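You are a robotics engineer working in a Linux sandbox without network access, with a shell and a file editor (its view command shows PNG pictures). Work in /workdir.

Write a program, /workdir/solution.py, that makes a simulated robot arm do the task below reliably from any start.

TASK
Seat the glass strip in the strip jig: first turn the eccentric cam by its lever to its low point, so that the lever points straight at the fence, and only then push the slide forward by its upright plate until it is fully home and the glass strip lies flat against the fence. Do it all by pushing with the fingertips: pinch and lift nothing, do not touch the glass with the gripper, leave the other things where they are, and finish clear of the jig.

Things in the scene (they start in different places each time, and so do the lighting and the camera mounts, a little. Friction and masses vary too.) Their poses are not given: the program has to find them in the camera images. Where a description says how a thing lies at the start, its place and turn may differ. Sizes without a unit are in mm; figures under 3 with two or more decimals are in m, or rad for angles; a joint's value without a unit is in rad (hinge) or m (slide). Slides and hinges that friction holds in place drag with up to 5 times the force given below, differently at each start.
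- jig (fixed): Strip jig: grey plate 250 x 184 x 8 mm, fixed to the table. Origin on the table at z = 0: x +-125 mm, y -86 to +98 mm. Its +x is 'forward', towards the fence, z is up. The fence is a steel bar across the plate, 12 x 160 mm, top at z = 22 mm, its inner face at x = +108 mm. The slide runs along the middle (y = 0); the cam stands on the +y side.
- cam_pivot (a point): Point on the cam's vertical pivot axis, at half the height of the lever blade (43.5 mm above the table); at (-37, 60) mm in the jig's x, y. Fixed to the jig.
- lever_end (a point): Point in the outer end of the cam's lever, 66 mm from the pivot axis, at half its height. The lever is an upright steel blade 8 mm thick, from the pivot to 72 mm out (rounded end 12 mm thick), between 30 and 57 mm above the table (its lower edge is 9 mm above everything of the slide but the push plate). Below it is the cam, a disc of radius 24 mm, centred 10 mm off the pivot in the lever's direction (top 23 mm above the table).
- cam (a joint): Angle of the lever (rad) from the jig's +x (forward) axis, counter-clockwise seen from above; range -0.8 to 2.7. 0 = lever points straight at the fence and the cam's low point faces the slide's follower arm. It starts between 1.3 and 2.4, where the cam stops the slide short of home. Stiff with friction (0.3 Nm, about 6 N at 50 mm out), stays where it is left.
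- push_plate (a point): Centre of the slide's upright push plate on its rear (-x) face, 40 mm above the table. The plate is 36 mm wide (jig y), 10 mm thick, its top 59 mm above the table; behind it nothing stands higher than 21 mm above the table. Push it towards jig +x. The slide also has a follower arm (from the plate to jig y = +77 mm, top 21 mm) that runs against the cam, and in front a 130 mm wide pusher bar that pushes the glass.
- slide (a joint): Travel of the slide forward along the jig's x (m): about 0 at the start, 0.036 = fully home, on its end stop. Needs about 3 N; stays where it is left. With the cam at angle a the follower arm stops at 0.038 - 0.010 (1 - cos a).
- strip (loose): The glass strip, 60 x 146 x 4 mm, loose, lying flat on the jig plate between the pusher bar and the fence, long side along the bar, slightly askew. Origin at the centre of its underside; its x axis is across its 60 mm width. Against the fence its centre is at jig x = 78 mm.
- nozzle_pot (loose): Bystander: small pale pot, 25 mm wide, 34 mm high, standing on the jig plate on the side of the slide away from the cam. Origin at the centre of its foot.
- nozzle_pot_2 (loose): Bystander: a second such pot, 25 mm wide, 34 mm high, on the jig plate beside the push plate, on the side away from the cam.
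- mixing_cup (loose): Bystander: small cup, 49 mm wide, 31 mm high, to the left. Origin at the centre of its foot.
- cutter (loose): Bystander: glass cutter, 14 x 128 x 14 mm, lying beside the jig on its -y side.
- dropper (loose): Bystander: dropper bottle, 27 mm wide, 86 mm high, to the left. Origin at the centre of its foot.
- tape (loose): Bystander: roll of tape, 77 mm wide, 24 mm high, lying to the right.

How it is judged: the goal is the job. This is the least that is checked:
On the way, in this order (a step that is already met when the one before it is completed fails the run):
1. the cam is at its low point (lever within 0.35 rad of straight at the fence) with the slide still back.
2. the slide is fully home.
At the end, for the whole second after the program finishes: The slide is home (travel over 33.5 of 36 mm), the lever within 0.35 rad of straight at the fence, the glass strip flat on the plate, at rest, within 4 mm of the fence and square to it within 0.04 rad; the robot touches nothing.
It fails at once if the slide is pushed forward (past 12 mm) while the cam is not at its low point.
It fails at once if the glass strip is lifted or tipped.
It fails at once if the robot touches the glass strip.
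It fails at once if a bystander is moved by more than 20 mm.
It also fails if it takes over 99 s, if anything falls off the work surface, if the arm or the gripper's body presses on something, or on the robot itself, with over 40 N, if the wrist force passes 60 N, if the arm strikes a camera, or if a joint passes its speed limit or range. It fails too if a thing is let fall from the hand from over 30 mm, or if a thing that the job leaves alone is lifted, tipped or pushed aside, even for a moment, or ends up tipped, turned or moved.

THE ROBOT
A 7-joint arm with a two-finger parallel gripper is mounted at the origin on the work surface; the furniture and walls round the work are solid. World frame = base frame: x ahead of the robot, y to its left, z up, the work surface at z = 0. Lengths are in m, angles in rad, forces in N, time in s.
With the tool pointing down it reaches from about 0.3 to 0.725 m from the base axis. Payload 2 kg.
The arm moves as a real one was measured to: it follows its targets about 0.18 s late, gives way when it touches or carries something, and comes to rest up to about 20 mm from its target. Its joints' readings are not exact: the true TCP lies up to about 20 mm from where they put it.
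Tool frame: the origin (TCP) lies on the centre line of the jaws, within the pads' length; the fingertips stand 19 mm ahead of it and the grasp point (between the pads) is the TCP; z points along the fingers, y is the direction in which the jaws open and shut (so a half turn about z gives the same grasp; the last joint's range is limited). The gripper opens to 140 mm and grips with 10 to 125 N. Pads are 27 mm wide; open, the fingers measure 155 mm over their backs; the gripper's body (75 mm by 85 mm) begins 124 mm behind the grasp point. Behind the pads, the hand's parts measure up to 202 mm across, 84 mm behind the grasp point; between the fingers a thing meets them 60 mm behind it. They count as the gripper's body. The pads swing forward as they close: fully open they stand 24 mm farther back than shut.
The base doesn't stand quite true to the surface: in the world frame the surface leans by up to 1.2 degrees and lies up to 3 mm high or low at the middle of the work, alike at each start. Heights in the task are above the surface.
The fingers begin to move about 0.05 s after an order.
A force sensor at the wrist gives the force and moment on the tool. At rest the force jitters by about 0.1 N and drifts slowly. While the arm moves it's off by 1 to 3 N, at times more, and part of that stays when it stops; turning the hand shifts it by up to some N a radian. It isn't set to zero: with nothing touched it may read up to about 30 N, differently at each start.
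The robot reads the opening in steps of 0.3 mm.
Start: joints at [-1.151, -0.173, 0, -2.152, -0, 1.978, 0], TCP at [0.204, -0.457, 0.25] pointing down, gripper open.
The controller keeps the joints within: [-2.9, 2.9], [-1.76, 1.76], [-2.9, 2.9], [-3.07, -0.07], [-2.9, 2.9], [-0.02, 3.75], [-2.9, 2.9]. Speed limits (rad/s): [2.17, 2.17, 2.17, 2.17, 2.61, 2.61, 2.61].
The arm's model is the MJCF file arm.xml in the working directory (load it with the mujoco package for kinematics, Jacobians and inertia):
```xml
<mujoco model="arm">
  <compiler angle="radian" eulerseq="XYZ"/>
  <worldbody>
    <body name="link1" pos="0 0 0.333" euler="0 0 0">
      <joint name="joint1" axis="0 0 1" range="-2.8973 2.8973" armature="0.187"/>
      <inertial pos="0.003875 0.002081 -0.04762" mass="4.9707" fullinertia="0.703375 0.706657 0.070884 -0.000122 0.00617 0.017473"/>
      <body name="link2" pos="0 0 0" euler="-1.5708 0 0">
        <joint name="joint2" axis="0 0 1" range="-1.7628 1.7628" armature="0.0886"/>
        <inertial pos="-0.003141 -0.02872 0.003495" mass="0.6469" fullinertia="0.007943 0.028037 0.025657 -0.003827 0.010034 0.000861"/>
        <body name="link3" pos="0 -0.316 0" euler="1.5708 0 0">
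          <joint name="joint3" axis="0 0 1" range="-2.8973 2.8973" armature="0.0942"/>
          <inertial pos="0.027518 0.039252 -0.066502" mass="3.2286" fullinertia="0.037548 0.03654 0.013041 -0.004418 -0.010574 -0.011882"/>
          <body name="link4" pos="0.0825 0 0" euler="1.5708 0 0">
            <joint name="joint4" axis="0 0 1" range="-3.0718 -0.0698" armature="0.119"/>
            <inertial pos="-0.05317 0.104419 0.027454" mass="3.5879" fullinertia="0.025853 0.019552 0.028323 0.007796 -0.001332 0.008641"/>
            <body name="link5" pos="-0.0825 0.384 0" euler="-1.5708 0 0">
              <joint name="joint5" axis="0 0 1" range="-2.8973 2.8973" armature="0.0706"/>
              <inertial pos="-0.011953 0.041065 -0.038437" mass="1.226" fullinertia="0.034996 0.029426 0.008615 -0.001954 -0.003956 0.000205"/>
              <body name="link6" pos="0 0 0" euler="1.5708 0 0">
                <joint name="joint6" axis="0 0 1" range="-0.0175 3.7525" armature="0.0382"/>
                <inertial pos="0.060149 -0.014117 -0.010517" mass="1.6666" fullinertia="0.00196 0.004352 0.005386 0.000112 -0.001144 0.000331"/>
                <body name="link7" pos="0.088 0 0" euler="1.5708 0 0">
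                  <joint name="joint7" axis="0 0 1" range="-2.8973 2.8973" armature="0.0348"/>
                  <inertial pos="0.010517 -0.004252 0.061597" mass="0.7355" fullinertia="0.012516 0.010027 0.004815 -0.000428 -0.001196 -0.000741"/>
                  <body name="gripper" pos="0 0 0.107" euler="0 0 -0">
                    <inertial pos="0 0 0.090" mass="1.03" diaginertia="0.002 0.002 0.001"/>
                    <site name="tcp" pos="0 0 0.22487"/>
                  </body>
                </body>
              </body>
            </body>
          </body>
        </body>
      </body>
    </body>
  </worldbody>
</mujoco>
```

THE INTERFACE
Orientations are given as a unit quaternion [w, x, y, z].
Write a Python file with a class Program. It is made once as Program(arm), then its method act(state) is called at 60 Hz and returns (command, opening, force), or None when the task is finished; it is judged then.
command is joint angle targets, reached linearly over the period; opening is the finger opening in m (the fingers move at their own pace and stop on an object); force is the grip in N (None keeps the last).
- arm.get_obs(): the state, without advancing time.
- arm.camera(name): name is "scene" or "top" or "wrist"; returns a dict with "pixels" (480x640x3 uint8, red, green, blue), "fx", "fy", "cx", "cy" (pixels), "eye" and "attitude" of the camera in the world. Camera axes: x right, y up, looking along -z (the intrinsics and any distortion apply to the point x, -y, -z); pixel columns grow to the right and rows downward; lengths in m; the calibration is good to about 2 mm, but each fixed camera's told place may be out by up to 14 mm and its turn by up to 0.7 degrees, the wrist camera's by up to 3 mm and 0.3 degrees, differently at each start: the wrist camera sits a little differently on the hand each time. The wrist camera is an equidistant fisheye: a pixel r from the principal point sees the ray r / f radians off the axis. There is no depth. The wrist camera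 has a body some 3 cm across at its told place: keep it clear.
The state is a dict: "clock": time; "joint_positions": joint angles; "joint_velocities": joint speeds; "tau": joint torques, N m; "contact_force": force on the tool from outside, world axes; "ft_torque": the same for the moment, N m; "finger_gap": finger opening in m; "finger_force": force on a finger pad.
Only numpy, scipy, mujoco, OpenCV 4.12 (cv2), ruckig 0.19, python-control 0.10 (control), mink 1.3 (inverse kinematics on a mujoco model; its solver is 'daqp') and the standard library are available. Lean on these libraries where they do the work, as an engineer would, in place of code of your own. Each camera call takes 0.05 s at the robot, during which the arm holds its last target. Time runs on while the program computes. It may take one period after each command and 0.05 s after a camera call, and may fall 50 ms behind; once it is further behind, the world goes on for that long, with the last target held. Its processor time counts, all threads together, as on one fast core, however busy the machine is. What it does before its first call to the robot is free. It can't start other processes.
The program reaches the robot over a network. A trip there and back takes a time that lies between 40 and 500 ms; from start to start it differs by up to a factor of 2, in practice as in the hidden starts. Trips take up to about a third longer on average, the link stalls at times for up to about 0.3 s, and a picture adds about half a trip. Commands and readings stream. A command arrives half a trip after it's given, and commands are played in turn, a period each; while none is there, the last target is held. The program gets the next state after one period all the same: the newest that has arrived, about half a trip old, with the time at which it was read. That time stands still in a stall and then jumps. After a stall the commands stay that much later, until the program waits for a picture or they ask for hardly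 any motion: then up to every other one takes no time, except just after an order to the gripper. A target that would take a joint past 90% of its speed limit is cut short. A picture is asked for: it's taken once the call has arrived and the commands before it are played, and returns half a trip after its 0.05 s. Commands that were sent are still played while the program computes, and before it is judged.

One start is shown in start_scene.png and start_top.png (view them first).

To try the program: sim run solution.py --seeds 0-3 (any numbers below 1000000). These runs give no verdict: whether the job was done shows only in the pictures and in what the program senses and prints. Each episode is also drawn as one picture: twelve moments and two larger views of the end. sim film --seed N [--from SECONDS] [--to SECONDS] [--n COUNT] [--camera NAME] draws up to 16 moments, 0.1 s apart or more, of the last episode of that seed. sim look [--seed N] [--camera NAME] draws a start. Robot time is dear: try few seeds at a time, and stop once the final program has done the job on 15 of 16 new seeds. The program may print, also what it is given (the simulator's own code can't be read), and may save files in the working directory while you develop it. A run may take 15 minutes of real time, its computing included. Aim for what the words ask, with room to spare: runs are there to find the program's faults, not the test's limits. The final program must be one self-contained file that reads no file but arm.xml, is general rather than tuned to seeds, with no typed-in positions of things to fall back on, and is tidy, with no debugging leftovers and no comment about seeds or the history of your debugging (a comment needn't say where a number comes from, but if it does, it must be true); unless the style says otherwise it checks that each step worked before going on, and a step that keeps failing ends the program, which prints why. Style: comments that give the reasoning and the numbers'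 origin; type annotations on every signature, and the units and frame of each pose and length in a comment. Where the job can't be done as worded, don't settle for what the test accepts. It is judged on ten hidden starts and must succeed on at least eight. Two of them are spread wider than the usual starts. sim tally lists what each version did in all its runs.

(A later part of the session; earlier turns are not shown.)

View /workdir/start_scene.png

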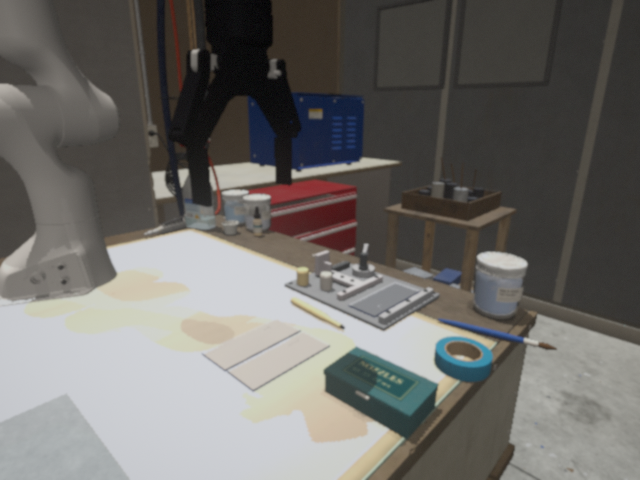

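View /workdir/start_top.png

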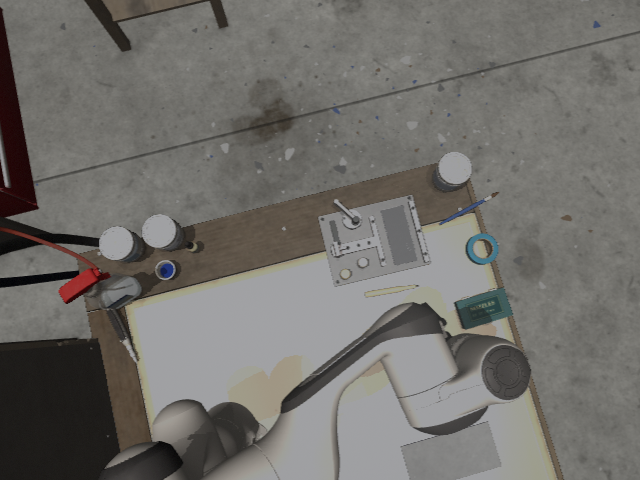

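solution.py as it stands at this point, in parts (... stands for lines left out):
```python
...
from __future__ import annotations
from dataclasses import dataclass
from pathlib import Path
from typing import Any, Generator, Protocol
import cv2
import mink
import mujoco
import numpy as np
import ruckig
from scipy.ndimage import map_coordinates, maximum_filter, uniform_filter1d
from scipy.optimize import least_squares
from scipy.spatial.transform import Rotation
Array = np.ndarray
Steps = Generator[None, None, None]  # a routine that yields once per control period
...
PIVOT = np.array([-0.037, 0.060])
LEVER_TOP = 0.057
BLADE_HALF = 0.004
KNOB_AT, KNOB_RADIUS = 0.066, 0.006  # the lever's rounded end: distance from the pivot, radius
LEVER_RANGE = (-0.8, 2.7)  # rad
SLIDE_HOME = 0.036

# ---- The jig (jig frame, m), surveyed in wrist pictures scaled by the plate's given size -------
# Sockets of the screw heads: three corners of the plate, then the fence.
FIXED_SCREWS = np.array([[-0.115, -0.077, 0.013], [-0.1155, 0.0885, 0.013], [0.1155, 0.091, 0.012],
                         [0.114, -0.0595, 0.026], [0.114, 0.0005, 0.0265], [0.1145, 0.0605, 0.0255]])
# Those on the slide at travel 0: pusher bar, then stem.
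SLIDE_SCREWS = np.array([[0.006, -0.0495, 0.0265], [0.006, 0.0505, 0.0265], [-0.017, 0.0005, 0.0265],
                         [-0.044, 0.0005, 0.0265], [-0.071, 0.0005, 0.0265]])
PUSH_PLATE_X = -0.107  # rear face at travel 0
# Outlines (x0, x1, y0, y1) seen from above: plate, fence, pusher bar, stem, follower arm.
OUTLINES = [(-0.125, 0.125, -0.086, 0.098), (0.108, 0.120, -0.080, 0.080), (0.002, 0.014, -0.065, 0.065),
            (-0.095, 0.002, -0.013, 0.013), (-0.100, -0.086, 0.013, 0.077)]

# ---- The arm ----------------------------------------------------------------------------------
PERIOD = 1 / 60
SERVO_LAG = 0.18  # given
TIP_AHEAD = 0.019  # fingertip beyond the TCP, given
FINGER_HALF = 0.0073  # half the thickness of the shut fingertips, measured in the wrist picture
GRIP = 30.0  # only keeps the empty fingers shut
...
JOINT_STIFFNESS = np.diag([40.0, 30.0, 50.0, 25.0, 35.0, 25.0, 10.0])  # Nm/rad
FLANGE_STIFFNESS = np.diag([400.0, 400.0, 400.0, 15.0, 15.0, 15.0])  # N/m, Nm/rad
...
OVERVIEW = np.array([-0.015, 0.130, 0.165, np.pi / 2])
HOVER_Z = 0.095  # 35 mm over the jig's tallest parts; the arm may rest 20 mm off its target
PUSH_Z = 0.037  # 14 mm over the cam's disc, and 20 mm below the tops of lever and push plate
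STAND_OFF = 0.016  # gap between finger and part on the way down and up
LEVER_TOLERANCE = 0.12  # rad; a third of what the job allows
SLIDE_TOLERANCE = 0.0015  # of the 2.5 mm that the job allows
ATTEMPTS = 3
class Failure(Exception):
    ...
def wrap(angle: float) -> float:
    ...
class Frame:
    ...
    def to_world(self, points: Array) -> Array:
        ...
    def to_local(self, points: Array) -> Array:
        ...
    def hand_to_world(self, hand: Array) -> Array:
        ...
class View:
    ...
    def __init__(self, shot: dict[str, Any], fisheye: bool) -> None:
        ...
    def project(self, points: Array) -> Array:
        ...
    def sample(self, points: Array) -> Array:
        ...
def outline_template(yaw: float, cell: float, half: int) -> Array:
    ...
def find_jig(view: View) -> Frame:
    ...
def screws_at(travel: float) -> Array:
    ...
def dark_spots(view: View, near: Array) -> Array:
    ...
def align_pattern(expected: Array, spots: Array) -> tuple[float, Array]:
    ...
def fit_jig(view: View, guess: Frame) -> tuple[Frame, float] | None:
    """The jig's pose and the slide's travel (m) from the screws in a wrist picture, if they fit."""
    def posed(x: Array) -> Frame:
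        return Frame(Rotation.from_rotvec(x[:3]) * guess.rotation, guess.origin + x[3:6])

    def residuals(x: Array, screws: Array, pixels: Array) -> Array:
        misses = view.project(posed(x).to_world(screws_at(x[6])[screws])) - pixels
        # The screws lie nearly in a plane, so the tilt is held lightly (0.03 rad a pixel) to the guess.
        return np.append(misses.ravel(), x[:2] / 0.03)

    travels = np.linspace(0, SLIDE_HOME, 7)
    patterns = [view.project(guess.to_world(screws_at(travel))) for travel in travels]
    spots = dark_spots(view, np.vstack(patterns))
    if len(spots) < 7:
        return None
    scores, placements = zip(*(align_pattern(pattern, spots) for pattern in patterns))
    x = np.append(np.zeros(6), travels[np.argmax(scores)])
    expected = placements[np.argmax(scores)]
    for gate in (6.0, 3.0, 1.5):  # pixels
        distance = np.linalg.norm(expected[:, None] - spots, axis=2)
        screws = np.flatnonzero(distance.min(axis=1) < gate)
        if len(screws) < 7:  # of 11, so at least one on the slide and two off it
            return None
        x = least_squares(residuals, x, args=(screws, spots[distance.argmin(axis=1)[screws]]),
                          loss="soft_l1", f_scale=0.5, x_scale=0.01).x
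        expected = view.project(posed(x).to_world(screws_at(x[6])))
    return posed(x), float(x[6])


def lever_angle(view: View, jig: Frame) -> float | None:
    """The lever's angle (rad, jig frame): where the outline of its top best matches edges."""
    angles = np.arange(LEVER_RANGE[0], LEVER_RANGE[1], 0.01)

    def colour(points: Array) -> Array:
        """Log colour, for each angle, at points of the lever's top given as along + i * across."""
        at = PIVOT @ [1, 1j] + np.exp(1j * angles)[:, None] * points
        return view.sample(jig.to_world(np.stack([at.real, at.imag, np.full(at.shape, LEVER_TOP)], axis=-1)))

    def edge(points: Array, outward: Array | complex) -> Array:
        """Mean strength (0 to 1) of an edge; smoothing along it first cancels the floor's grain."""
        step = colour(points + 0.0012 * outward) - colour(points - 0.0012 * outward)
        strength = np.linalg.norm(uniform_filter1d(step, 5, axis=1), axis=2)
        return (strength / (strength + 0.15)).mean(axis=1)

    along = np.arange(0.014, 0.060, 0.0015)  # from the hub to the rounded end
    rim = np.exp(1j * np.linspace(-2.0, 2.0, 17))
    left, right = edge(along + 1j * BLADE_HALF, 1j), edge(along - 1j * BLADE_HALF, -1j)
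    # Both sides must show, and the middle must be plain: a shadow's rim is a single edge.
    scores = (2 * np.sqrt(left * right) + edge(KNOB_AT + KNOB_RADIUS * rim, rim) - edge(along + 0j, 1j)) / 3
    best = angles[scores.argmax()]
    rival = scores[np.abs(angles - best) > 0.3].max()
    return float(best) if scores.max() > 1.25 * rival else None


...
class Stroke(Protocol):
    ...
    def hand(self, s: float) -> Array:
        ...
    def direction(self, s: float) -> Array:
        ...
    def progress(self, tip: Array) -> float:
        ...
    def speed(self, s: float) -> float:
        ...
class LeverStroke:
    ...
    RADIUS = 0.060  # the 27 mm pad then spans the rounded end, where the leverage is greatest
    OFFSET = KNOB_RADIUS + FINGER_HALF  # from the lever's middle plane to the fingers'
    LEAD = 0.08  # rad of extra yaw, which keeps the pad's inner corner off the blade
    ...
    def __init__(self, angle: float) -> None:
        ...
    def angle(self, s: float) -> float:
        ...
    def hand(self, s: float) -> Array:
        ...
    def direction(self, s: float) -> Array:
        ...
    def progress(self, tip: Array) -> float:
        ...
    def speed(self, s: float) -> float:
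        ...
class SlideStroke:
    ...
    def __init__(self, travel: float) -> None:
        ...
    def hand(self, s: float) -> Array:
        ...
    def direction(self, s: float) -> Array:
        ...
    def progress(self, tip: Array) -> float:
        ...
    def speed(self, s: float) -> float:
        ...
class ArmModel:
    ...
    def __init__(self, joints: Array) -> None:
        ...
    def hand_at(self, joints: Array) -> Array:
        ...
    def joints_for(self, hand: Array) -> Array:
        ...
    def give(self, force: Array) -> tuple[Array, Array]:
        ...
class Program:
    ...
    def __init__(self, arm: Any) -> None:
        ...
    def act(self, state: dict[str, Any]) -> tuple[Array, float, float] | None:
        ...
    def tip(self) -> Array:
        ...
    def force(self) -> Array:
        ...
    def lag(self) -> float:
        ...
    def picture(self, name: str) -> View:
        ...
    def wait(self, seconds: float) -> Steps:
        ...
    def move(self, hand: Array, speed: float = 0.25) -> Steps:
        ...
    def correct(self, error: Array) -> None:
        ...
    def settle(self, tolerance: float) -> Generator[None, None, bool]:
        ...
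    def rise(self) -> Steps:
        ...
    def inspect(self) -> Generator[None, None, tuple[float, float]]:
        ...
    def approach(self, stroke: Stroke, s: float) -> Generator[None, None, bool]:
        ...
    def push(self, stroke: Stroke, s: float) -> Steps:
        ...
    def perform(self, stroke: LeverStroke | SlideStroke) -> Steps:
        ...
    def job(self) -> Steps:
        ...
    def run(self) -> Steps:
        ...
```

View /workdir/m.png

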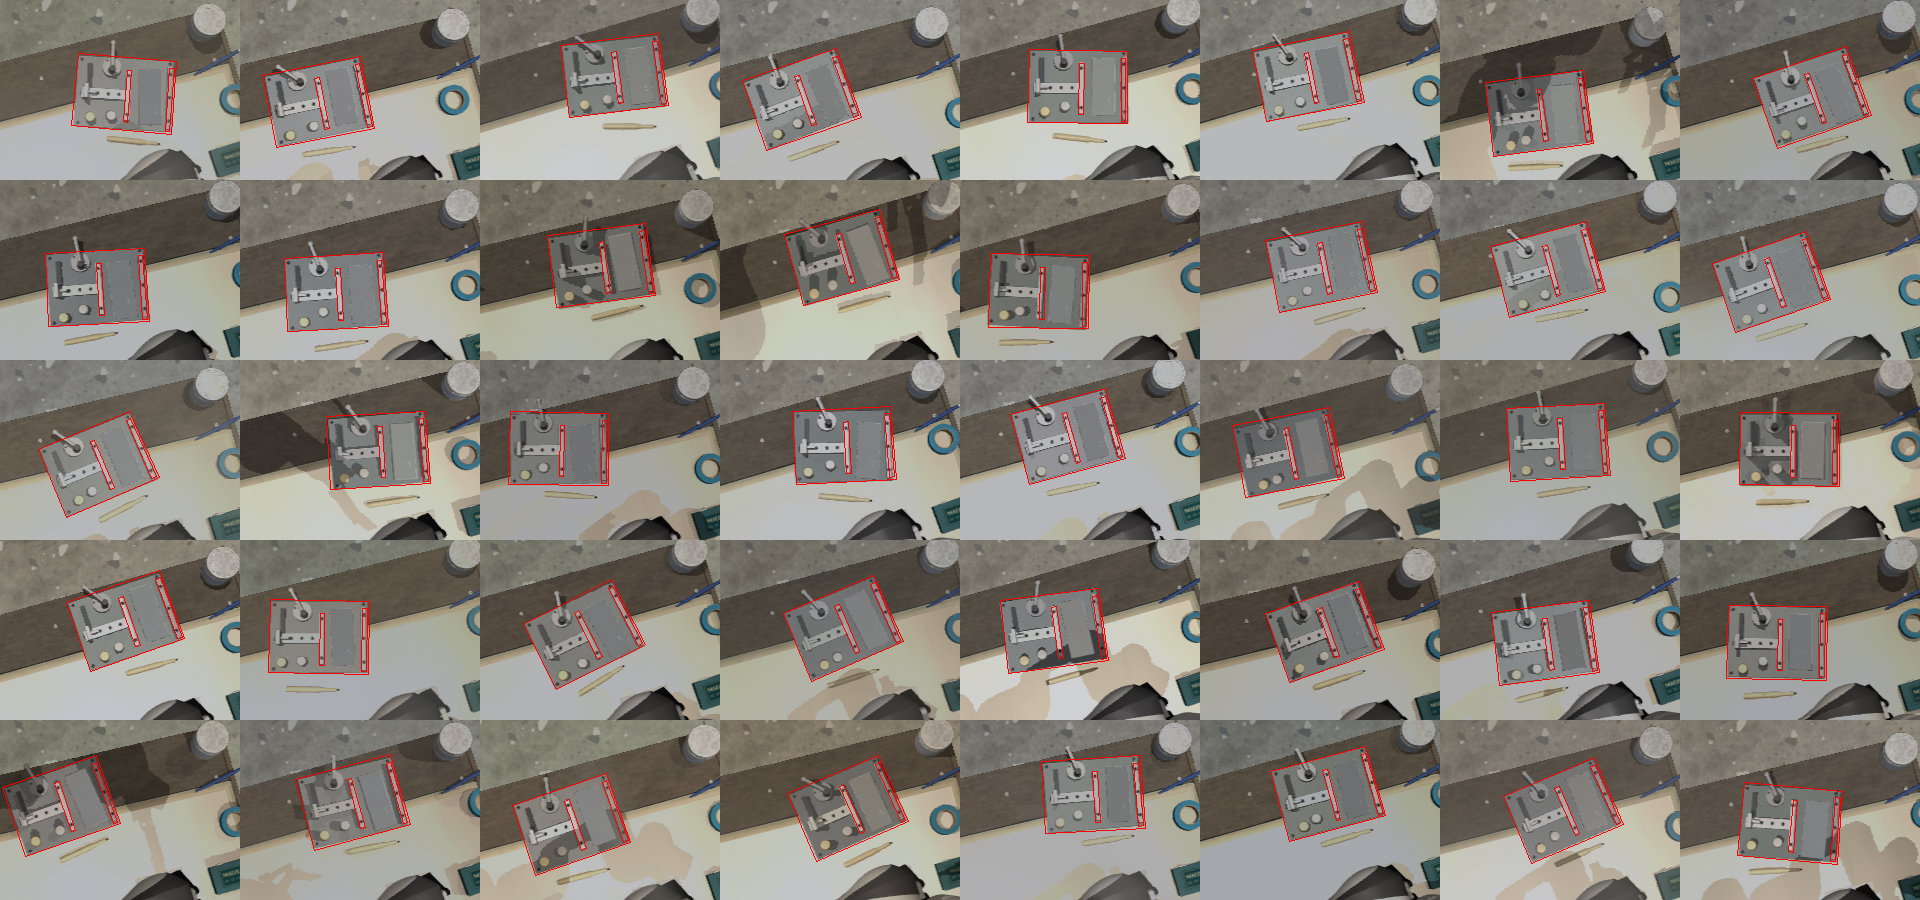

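```bash
cd /workdir; cat > tail.py <<'E'

import pickle as _pk
_Base=Program
class Program(_Base):
    def __init__(s,arm):
        s.L=[];s.P=[]
        class A:
            get_obs=arm.get_obs
            def camera(_,n):
                c=arm.camera(n); s.P.append((n,c,arm.get_obs()['clock'],getattr(s,'jig',None) and (s.jig.rotation.as_rotvec(),s.jig.origin))); return c
        super().__init__(A())
    def act(s,st):
        r=super().act(st)
        if r is None or st['clock']>97:
            import glob
            _pk.dump((s.L,s.P),open('data/run_%s.pkl'%('%08x'%(int(s.P[0][1]['eye'][0]*1e9)&0xffffffff)),'wb')); print('log %08x'%(int(s.P[0][1]['eye'][0]*1e9)&0xffffffff),'lag',s.lag()); return None
        j=getattr(s,'jig',None)
        if j is not None:
            s.L.append(dict(st,cmd=r[0],tip=j.to_local(s.tip()),tgt=j.to_local(s.target[:3]),trim=s.trim.copy(),load=s.load.copy(),tilt=s.model.measured.data.site('tcp').xmat[[2,5]].copy()))
        return r
E
cat > plot.py <<'E'
import pickle,sys,numpy as np,cv2,matplotlib; matplotlib.use('Agg'); import matplotlib.pyplot as plt
n=len(sys.argv)-1
f,ax=plt.subplots(5,n,figsize=(max(12,7*n),14),squeeze=False);ims=[]
for k,name in enumerate(sys.argv[1:]):
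    L,P=pickle.load(open(f'data/run_{name}.pkl','rb'));g=lambda k:np.array([x[k] for x in L]);t=g('clock');a=ax[:,k]
    a[0].plot(t,g('tip')*1e3);a[0].plot(t,g('tgt')*1e3,'k:');a[0].set_title(name)
    F=g('contact_force');a[1].plot(t,F-F[0]);a[1].plot(t,np.linalg.norm(g('load'),axis=1),'k');a[1].plot(t,np.linalg.norm(F-F[0],axis=1),'r')
    a[2].plot(t,g('trim')*1e3);a[2].plot(t,g('tilt')*100,':');a[2].plot(t,g('finger_gap').clip(0,.01)*1e3,'k')
    p=g('tip')*1e3;a[3].plot(t,p[:,2]);a[3].plot(t,np.hypot(p[:,0]+37,p[:,1]-60));a[3].set_ylim(20,80)
    a[4].plot(p[:,0],p[:,1]);a[4].set_xlim(-150,60);a[4].set_ylim(-20,150);a[4].set_aspect(1)
    for x in a:x.grid()
    w=[cv2.resize(x[1]['pixels'][:330,:,::-1],None,fx=.6,fy=.6,interpolation=cv2.INTER_AREA) for x in P[1:]];w=w[:4]+[w[-1]]*(5-len(w[:4]));ims.append(np.hstack(w))
plt.tight_layout();plt.savefig('m.png',dpi=80);cv2.imwrite('z.png',np.vstack(ims))
E
cat solution.py tail.py > dev.py; sim run dev.py --seeds 1
```

```text
seed 1: stopped at 0.00 s: the program stopped with an error, or used up its computing time (0.0 s)
  peaks (forces smoothed over 0.04 s; joint_speed as a share of its limit): {'wrist_N': 0.0, 'joint_speed': 0.0}
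  printed:
    Traceback (most recent call last):
      File "/workdir/dev.py", line 601, in __init__
        super().__init__(A())
        ~~~~~~~~~~~~~~~~^^^^^
      File "/workdir/dev.py", line 395, in __init__
        self.state = arm.get_obs()
                     ~~~~~~~~~~~^^
    TypeError: make.<locals>.<lambda>() takes 0 positional arguments but 1 was given
1 run
```

```bash
cd /workdir; sed -i 's/get_obs=arm.get_obs/get_obs=staticmethod(arm.get_obs)/' tail.py; cat solution.py tail.py > dev.py; sim run dev.py --seeds 1 | tee out.txt; python plot.py $(grep -oP 'log \K\w+' out.txt)
```

View /workdir/m.png

View /workdir/z.png

```text
seed 1: ran (47.63 s, 1.31 s of it while the program computed)
  peaks (forces smoothed over 0.04 s; joint_speed as a share of its limit): {'wrist_N': 24.91, 'joint_speed': 0.47}
  printed:
      4.0 s: lever 1.99 rad, slide 1.8 mm
     26.2 s: lever 0.07 rad, slide 2.2 mm
     45.5 s: lever 0.07 rad, slide 35.2 mm
    done
    log 1192fc6f lag 0.49943333333333273
seed 1 drawn, picture: /workdir/pics/film_4_1.png
1 run
```

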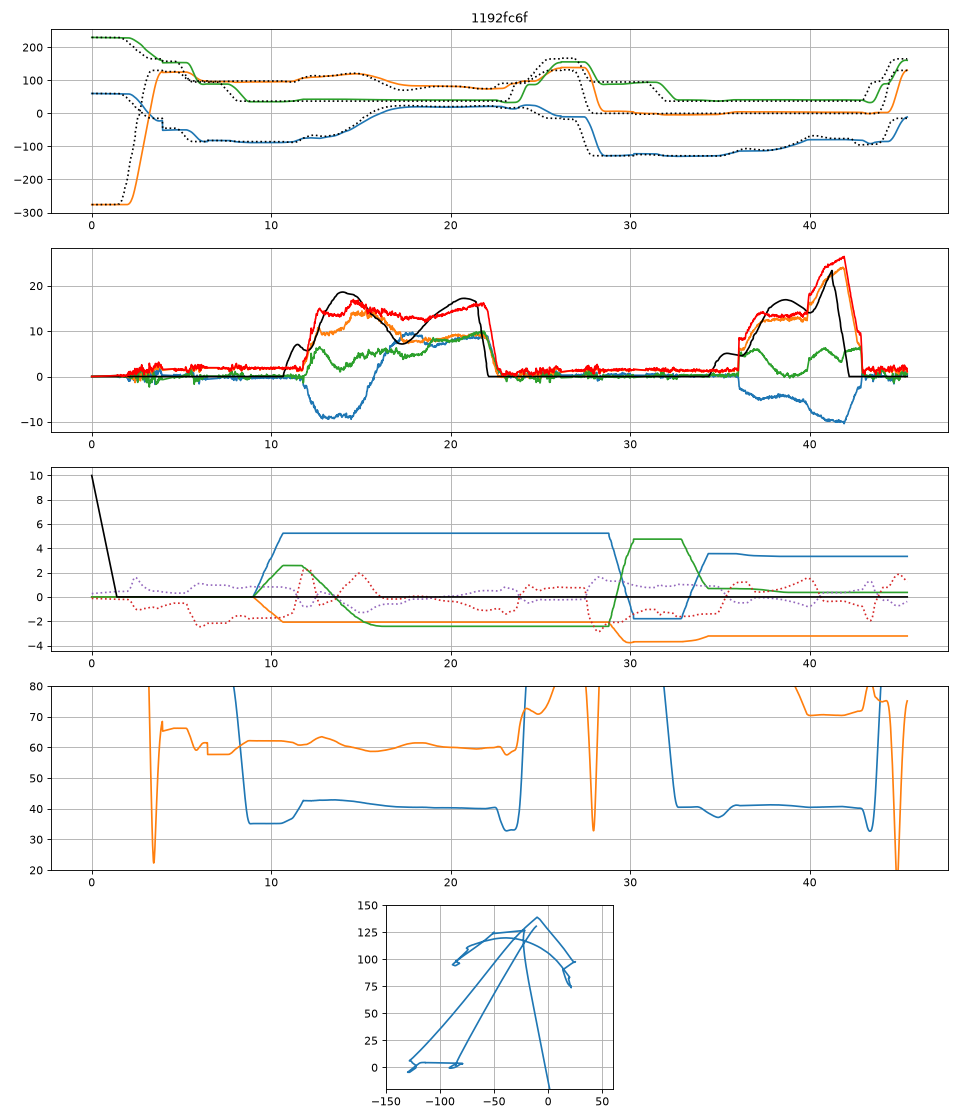

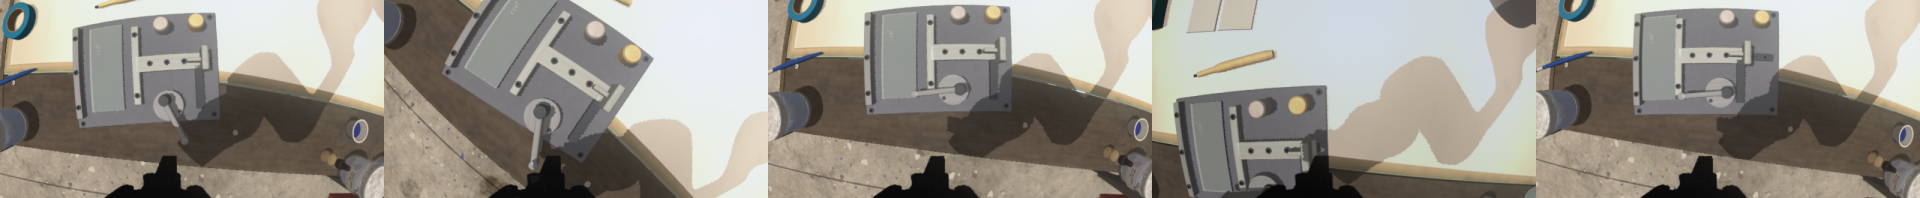

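```bash
cd /workdir; cat > ortho.py <<'E'
import pickle,sys,numpy as np,cv2,solution as S
from scipy.spatial.transform import Rotation as Ro
out=[]
for name in sys.argv[1:]:
    L,P=pickle.load(open(f'data/run_{name}.pkl','rb'))
    for n,c,t,j in (P[1],P[-1]):
        v=S.View(c,True);J,tr=S.fit_jig(v,S.Frame(Ro.from_rotvec(j[0]),j[1]))
        xs,ys=np.meshgrid(np.arange(-130,130,1/3.5),np.arange(105,-90,-1/3.5))
        uv=v.project(J.to_world(np.dstack([xs,ys,np.full(xs.shape,12)])/1e3)).astype(np.float32)
        im=cv2.remap(c['pixels'][:,:,::-1],uv,None,cv2.INTER_CUBIC);im=cv2.convertScaleAbs(im,alpha=1.4)
        for x in (48,108): 
            for y0 in range(0,680,40): cv2.line(im,(int((x+130)*3.5),y0),(int((x+130)*3.5),y0+8),(0,0,255))
        out.append(im)
cv2.imwrite('z.png',np.vstack([np.hstack(out[i:i+2]) for i in range(0,len(out),2)]))
E
python ortho.py 1192fc6f; sim film --seed 1 --from 8 --to 44 --n 16 --camera wrist
```

View /workdir/z.png

View /workdir/pics/film_4_1.png

```text
picture: /workdir/pics/part_0_1.png
```

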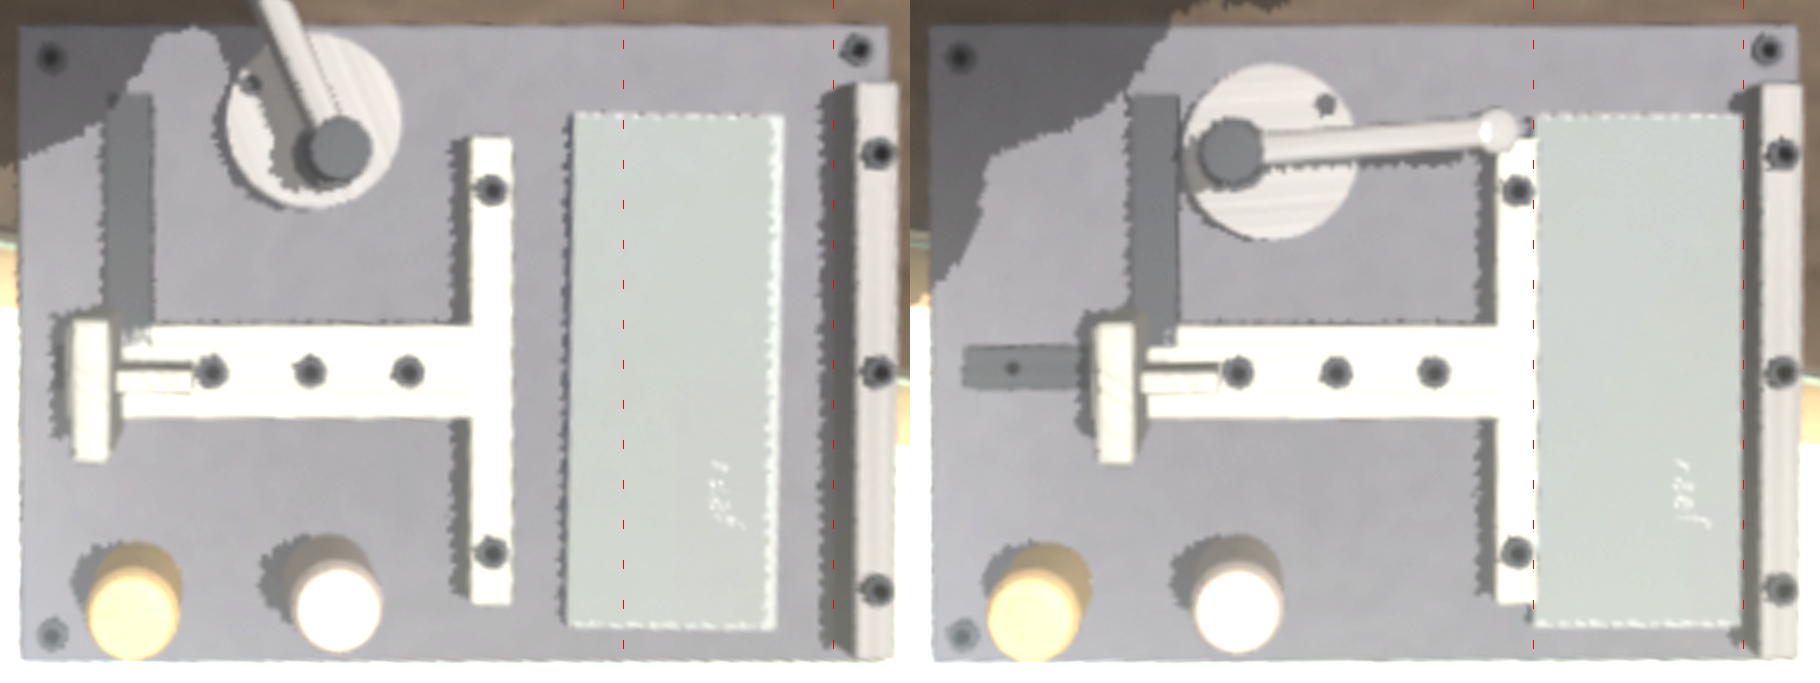

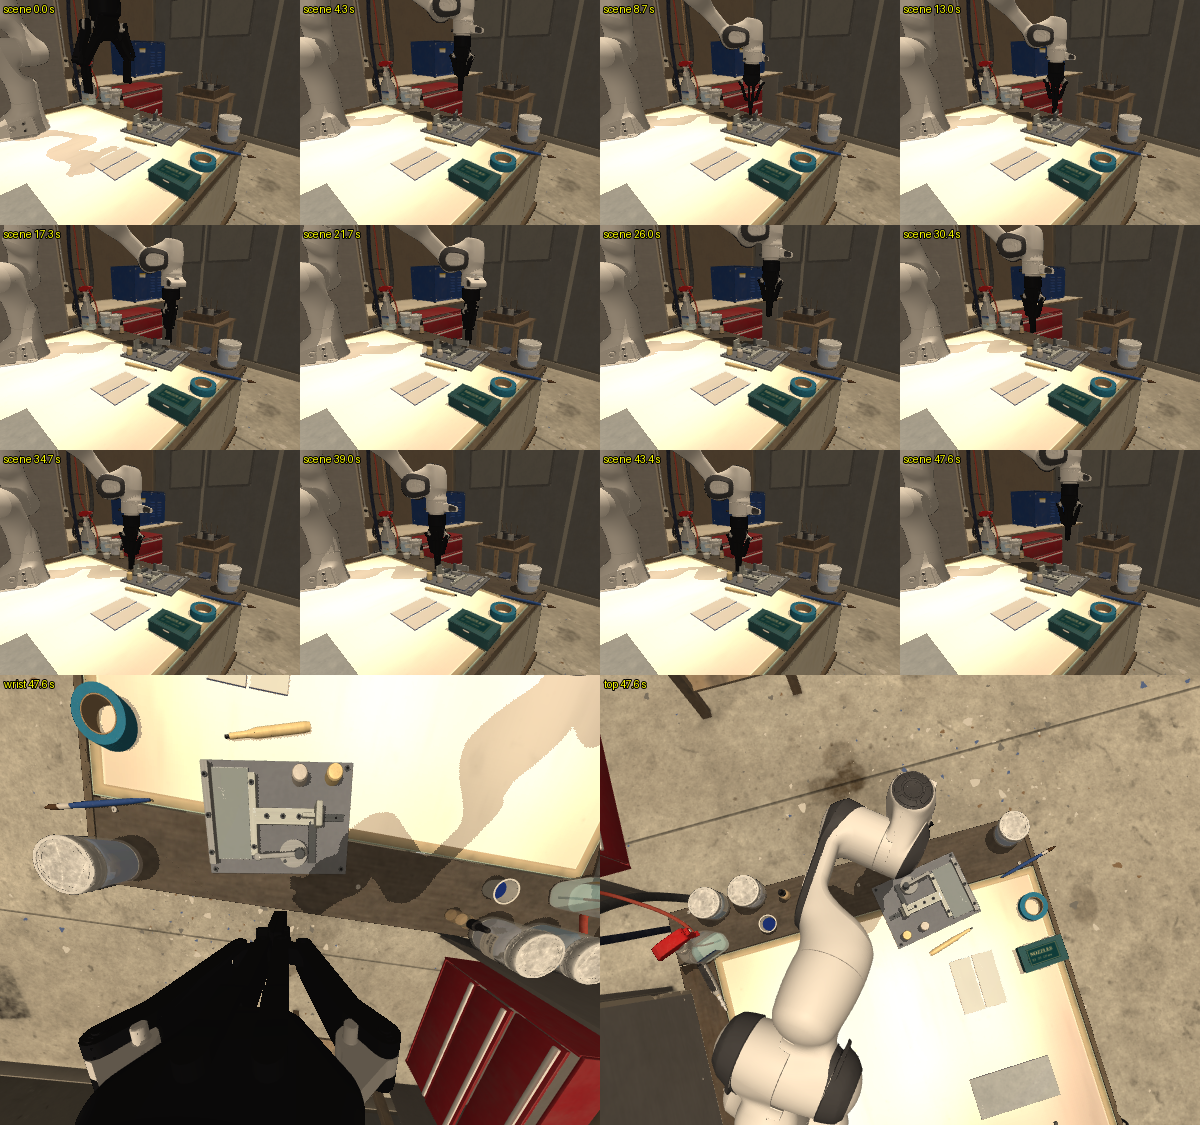

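```bash
cd /workdir; python - <<'E'
s=open('solution.py').read()
s=s.replace('''# Those on the slide at travel 0: pusher bar, then stem.
SLIDE_SCREWS = np.array([[0.006, -0.0495, 0.0265], [0.006, 0.0505, 0.0265], [-0.017, 0.0005, 0.0265],
                         [-0.044, 0.0005, 0.0265], [-0.071, 0.0005, 0.0265]])
PUSH_PLATE_X = -0.107''','''# Those on the slide at travel 0 (36 mm behind where they are on the end stop): pusher bar, then stem.
SLIDE_SCREWS = np.array([[0.0052, -0.0495, 0.0265], [0.0052, 0.0505, 0.0265], [-0.0178, 0.0005, 0.0265],
                         [-0.0448, 0.0005, 0.0265], [-0.0718, 0.0005, 0.0265]])
PUSH_PLATE_X = -0.108''')
open('solution.py','w').write(s)
E
cat solution.py tail.py > dev.py; sim run dev.py --seeds 106,117,123,132 | tee out.txt; python plot.py $(grep -oP 'log \K\w+' out.txt)
```

View /workdir/m.png

View /workdir/z.png

```text
seed 106: ran (45.77 s, 1.1 s of it while the program computed)
  peaks (forces smoothed over 0.04 s; joint_speed as a share of its limit): {'wrist_N': 24.83, 'joint_speed': 0.48}
  printed:
      3.8 s: lever 1.53 rad, slide 0.9 mm
     25.3 s: lever 0.01 rad, slide 1.1 mm
     43.7 s: lever 0.03 rad, slide 36.0 mm
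    done
    log 0fb930be lag 0.4716666666666665
seed 117: ran (47.38 s, 1.49 s of it while the program computed)
  peaks (forces smoothed over 0.04 s; joint_speed as a share of its limit): {'wrist_N': 25.95, 'joint_speed': 0.54}
  printed:
      4.2 s: lever 2.12 rad, slide -0.3 mm
     25.5 s: lever 0.01 rad, slide -0.0 mm
     45.4 s: lever 0.00 rad, slide 35.8 mm
    done
    log 125d2c90 lag 0.4189
seed 123: ran (47.84 s, 0.82 s of it while the program computed)
  peaks (forces smoothed over 0.04 s; joint_speed as a share of its limit): {'wrist_N': 8.79, 'joint_speed': 0.43}
  printed:
      3.9 s: lever 1.56 rad, slide 2.8 mm
     21.2 s: lever 0.17 rad, slide 3.3 mm
     33.4 s: lever 0.17 rad, slide 3.6 mm
     45.5 s: lever 0.18 rad, slide 3.5 mm
    stopped: the lever stays 0.18 rad from the cam's low point
    log 10be9dda lag 0.618933333333334
seed 132: ran (47.24 s, 0.8 s of it while the program computed)
  peaks (forces smoothed over 0.04 s; joint_speed as a share of its limit): {'wrist_N': 29.81, 'joint_speed': 0.45}
  printed:
      3.8 s: lever 1.79 rad, slide 1.2 mm
     25.9 s: lever 0.00 rad, slide 1.4 mm
     44.8 s: lever -0.01 rad, slide 36.0 mm
    done
    log 11a1d8c5 lag 0.605
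seed 106 drawn, picture: /workdir/pics/film_8_106.png
seed 117 drawn, picture: /workdir/pics/film_8_117.png
seed 123 drawn, picture: /workdir/pics/film_8_123.png
seed 132 drawn, picture: /workdir/pics/film_8_132.png
4 run
```

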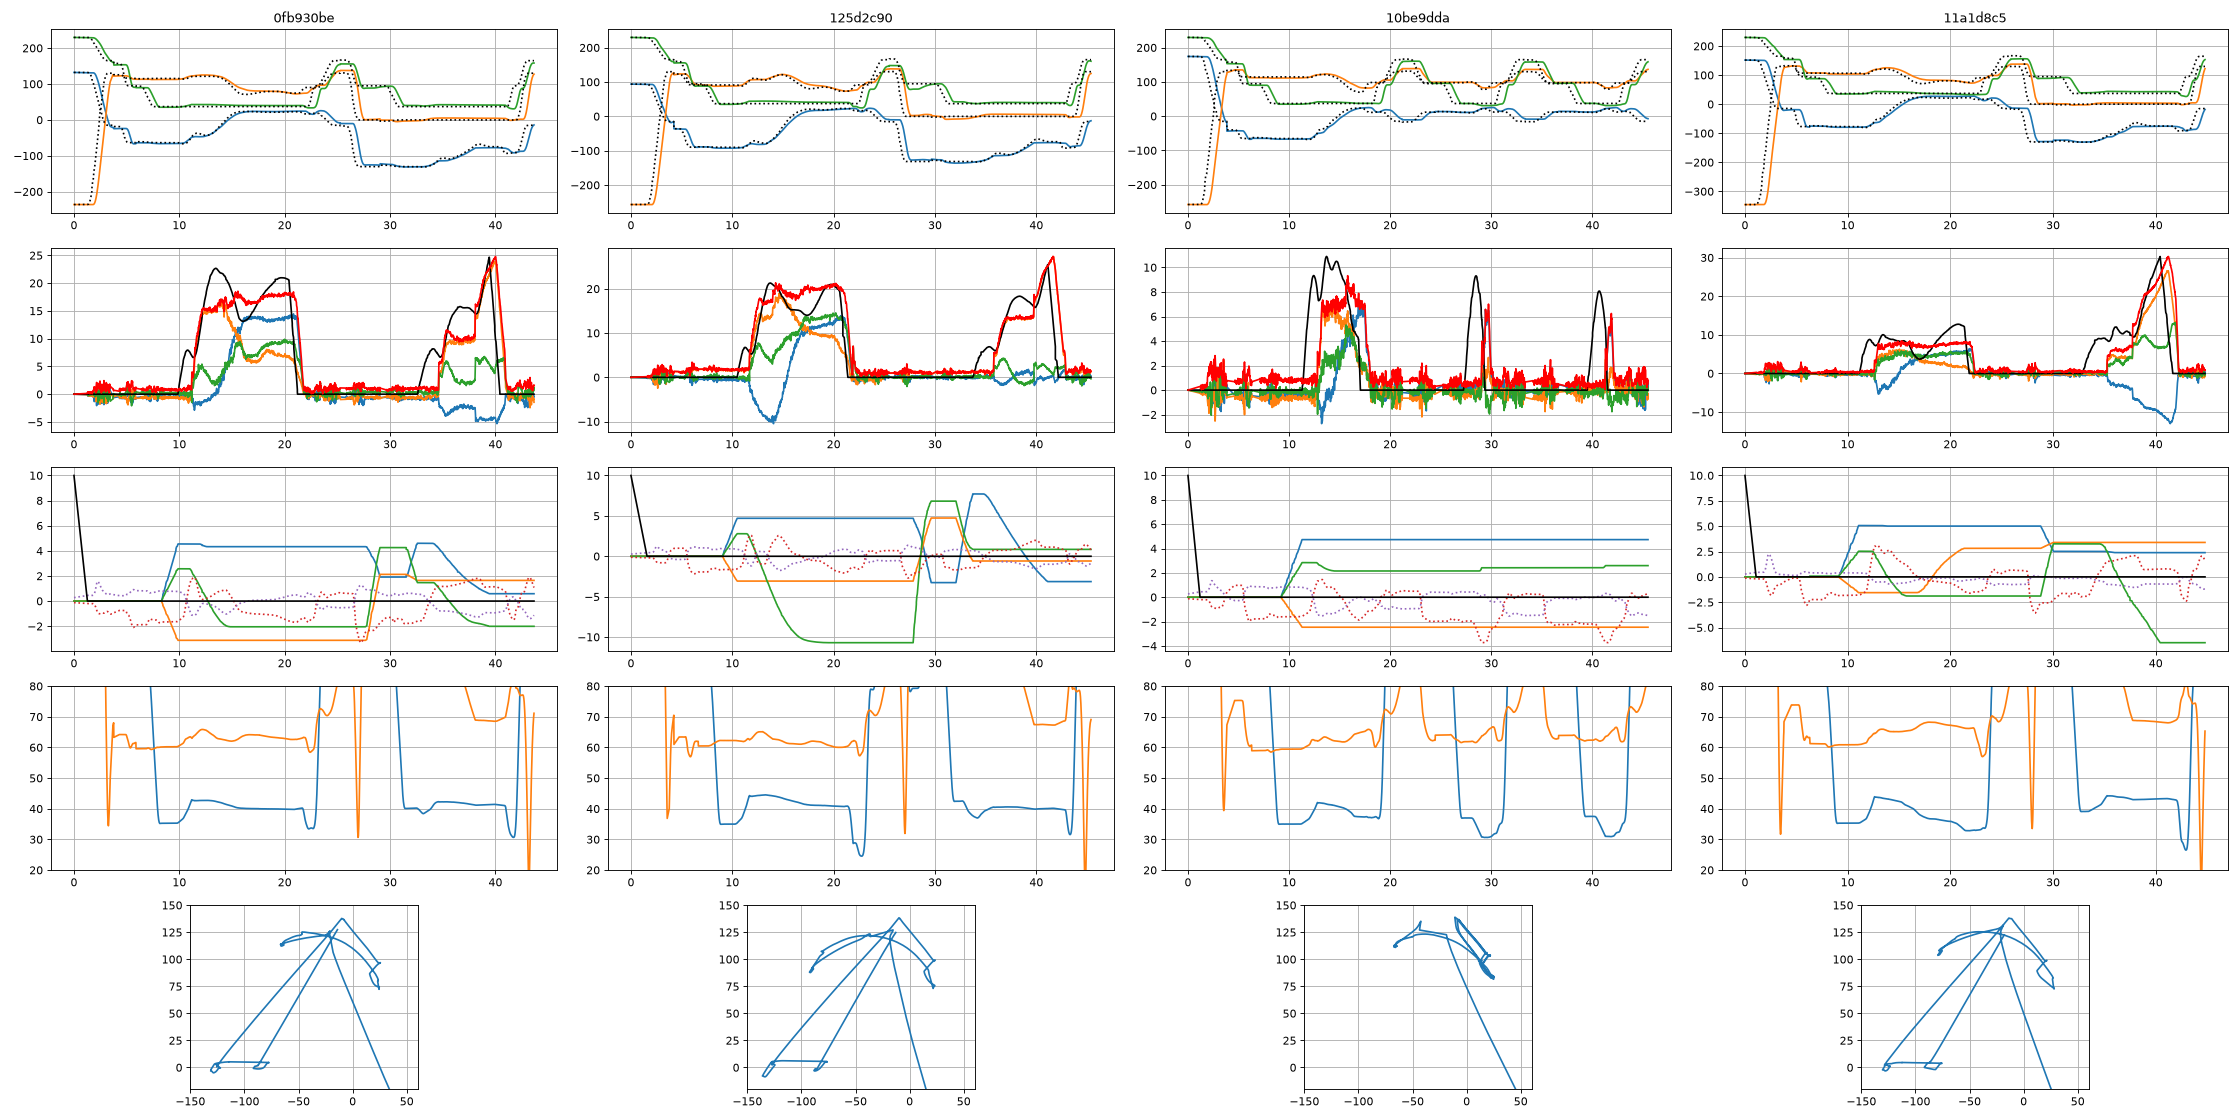

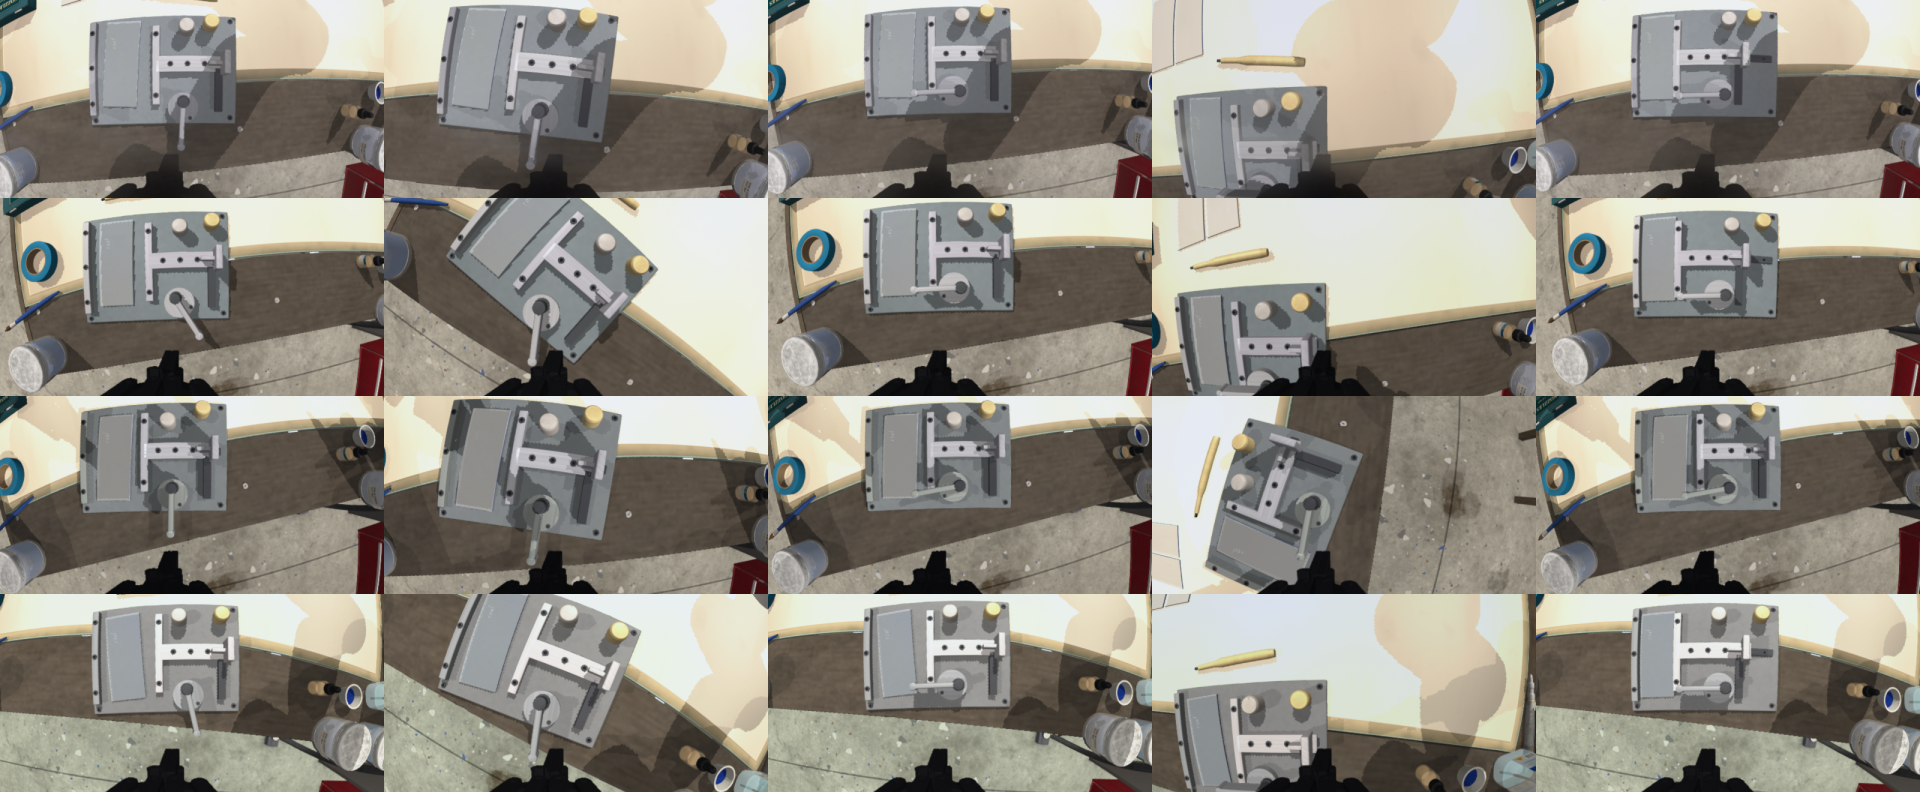

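```bash
cd /workdir; cat > tl.py <<'E'
import pickle,glob,numpy as np,sys
from scipy.spatial.transform import Rotation as Ro
src=open('solution.py').read().replace("    best = angles[scores.argmax()]\n","    best = angles[scores.argmax()]; global DBG; DBG=(best,scores.max(),scores[np.abs(angles-best)>.3].max())\n").replace("    return posed(x), float(x[6])","    global NS; NS=(len(screws),np.abs(residuals(x,screws,spots[distance.argmin(axis=1)[screws]])).max(),max(scores)); return posed(x), float(x[6])")
import types;S=types.ModuleType('S');sys.modules['S']=S;S.__file__='solution.py';exec(src,S.__dict__)
np.set_printoptions(suppress=True,precision=2,linewidth=170)
for f in ([f'data/run_{n}.pkl' for n in sys.argv[1:]] or sorted(glob.glob('data/run_*.pkl'))):
    L,P=pickle.load(open(f,'rb'));print(f)
    for n,c,t,j in P[1:]:
        v=S.View(c,True);r=S.fit_jig(v,S.Frame(Ro.from_rotvec(j[0]),j[1]))
        if r is None: print('  none');continue
        a=S.lever_angle(v,r[0]);print('  %5.1f'%t,'shift',(r[0].origin-j[1])*1e3,'travel %.1f'%(r[1]*1e3),np.array(S.NS),'lever',np.array(S.DBG),a is not None)
E
python tl.py
```

```text
data/run_0fb930be.pkl
    4.2 shift [ 3.95 -5.9   9.06] travel 0.9 [11.    1.03 10.72] lever [1.53 0.79 0.24] True
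    6.4 shift [1.19 2.24 0.72] travel 1.2 [11.    0.72 10.58] lever [1.51 0.81 0.27] True
   25.8 shift [-1.31 -2.3  -1.06] travel 1.1 [11.    0.46 10.55] lever [0.01 0.48 0.25] True
   29.6 shift [2.88 4.21 0.05] travel 1.4 [9.   1.19 8.99] lever [0.07 0.49 0.4 ] False
   44.2 shift [-2.64 -4.08  0.19] travel 36.0 [11.    0.47 10.86] lever [0.03 0.43 0.26] True
data/run_10be9dda.pkl
    4.6 shift [ -4.76 -26.97   9.37] travel 2.8 [11.    0.93 10.39] lever [1.56 0.7  0.34] True
    7.1 shift [0.89 1.96 0.39] travel 3.4 [11.    0.43  8.69] lever [1.55 0.7  0.33] True
   21.9 shift [-1.76 -2.29 -1.16] travel 3.3 [11.    0.6   9.61] lever [0.17 0.63 0.31] True
   25.2 shift [ 0.    1.62 -0.7 ] travel 3.5 [9.   0.28 7.31] lever [0.18 0.56 0.34] True
   34.1 shift [ 0.   -1.38  0.97] travel 3.6 [11.    0.48  9.8 ] lever [0.17 0.64 0.3 ] True
   37.4 shift [ 0.17  1.43 -0.67] travel 3.4 [9.   0.41 7.34] lever [0.18 0.57 0.34] True
   46.2 shift [-0.14 -1.45  0.57] travel 3.5 [11.    0.34  9.69] lever [0.18 0.63 0.32] True
data/run_1192fc6f.pkl
    4.5 shift [ 17.28 -33.59   9.77] travel 2.6 [11.    0.89 10.23] lever [1.99 0.63 0.26] True
    7.0 shift [0.98 3.55 0.34] travel 3.1 [10.    0.38  8.2 ] lever [1.97 0.66 0.34] True
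   26.7 shift [-1.91 -4.05 -0.62] travel 3.0 [11.    0.63  9.22] lever [0.07 0.47 0.25] True
   30.9 shift [ 1.72  4.51 -0.23] travel 3.2 [10.    0.55  8.79] lever [0.11 0.63 0.36] True
   46.0 shift [-1.59 -4.41  0.2 ] travel 36.0 [11.    0.6  10.88] lever [0.07 0.55 0.29] True
data/run_11a1d8c5.pkl
    4.5 shift [-2.11 -3.93  7.93] travel 1.2 [11.    0.89 10.72] lever [1.79 0.67 0.28] True
    7.0 shift [0.36 2.5  0.87] travel 1.5 [10.    0.33  9.52] lever [1.77 0.72 0.33] True
   26.5 shift [-0.31 -2.39 -0.99] travel 1.4 [11.    0.48 10.45] lever [0.   0.46 0.28] True
   30.7 shift [1.28 5.05 0.82] travel 1.7 [10.    0.41  9.72] lever [0.04 0.6  0.4 ] True
   45.6 shift [-1.27 -4.88 -1.01] travel 36.0 [11.    0.34 10.92] lever [-0.01  0.46  0.29] True
data/run_125d2c90.pkl
    4.7 shift [  8.16 -24.33   6.61] travel -0.3 [11.    0.84 10.14] lever [2.12 0.76 0.33] True
    7.1 shift [1.29 0.67 0.93] travel -0.1 [10.    0.37  9.91] lever [2.11 0.8  0.35] True
   25.9 shift [-1.95 -0.74 -1.  ] travel -0.0 [11.    0.3  10.94] lever [0.01 0.5  0.34] True
   30.1 shift [ 3.19  3.93 -0.2 ] travel 0.2 [10.    0.35  9.95] lever [0.06 0.63 0.37] True
   45.8 shift [-3.09 -4.16 -0.03] travel 35.8 [11.    0.24 10.96] lever [0.   0.57 0.28] True
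```

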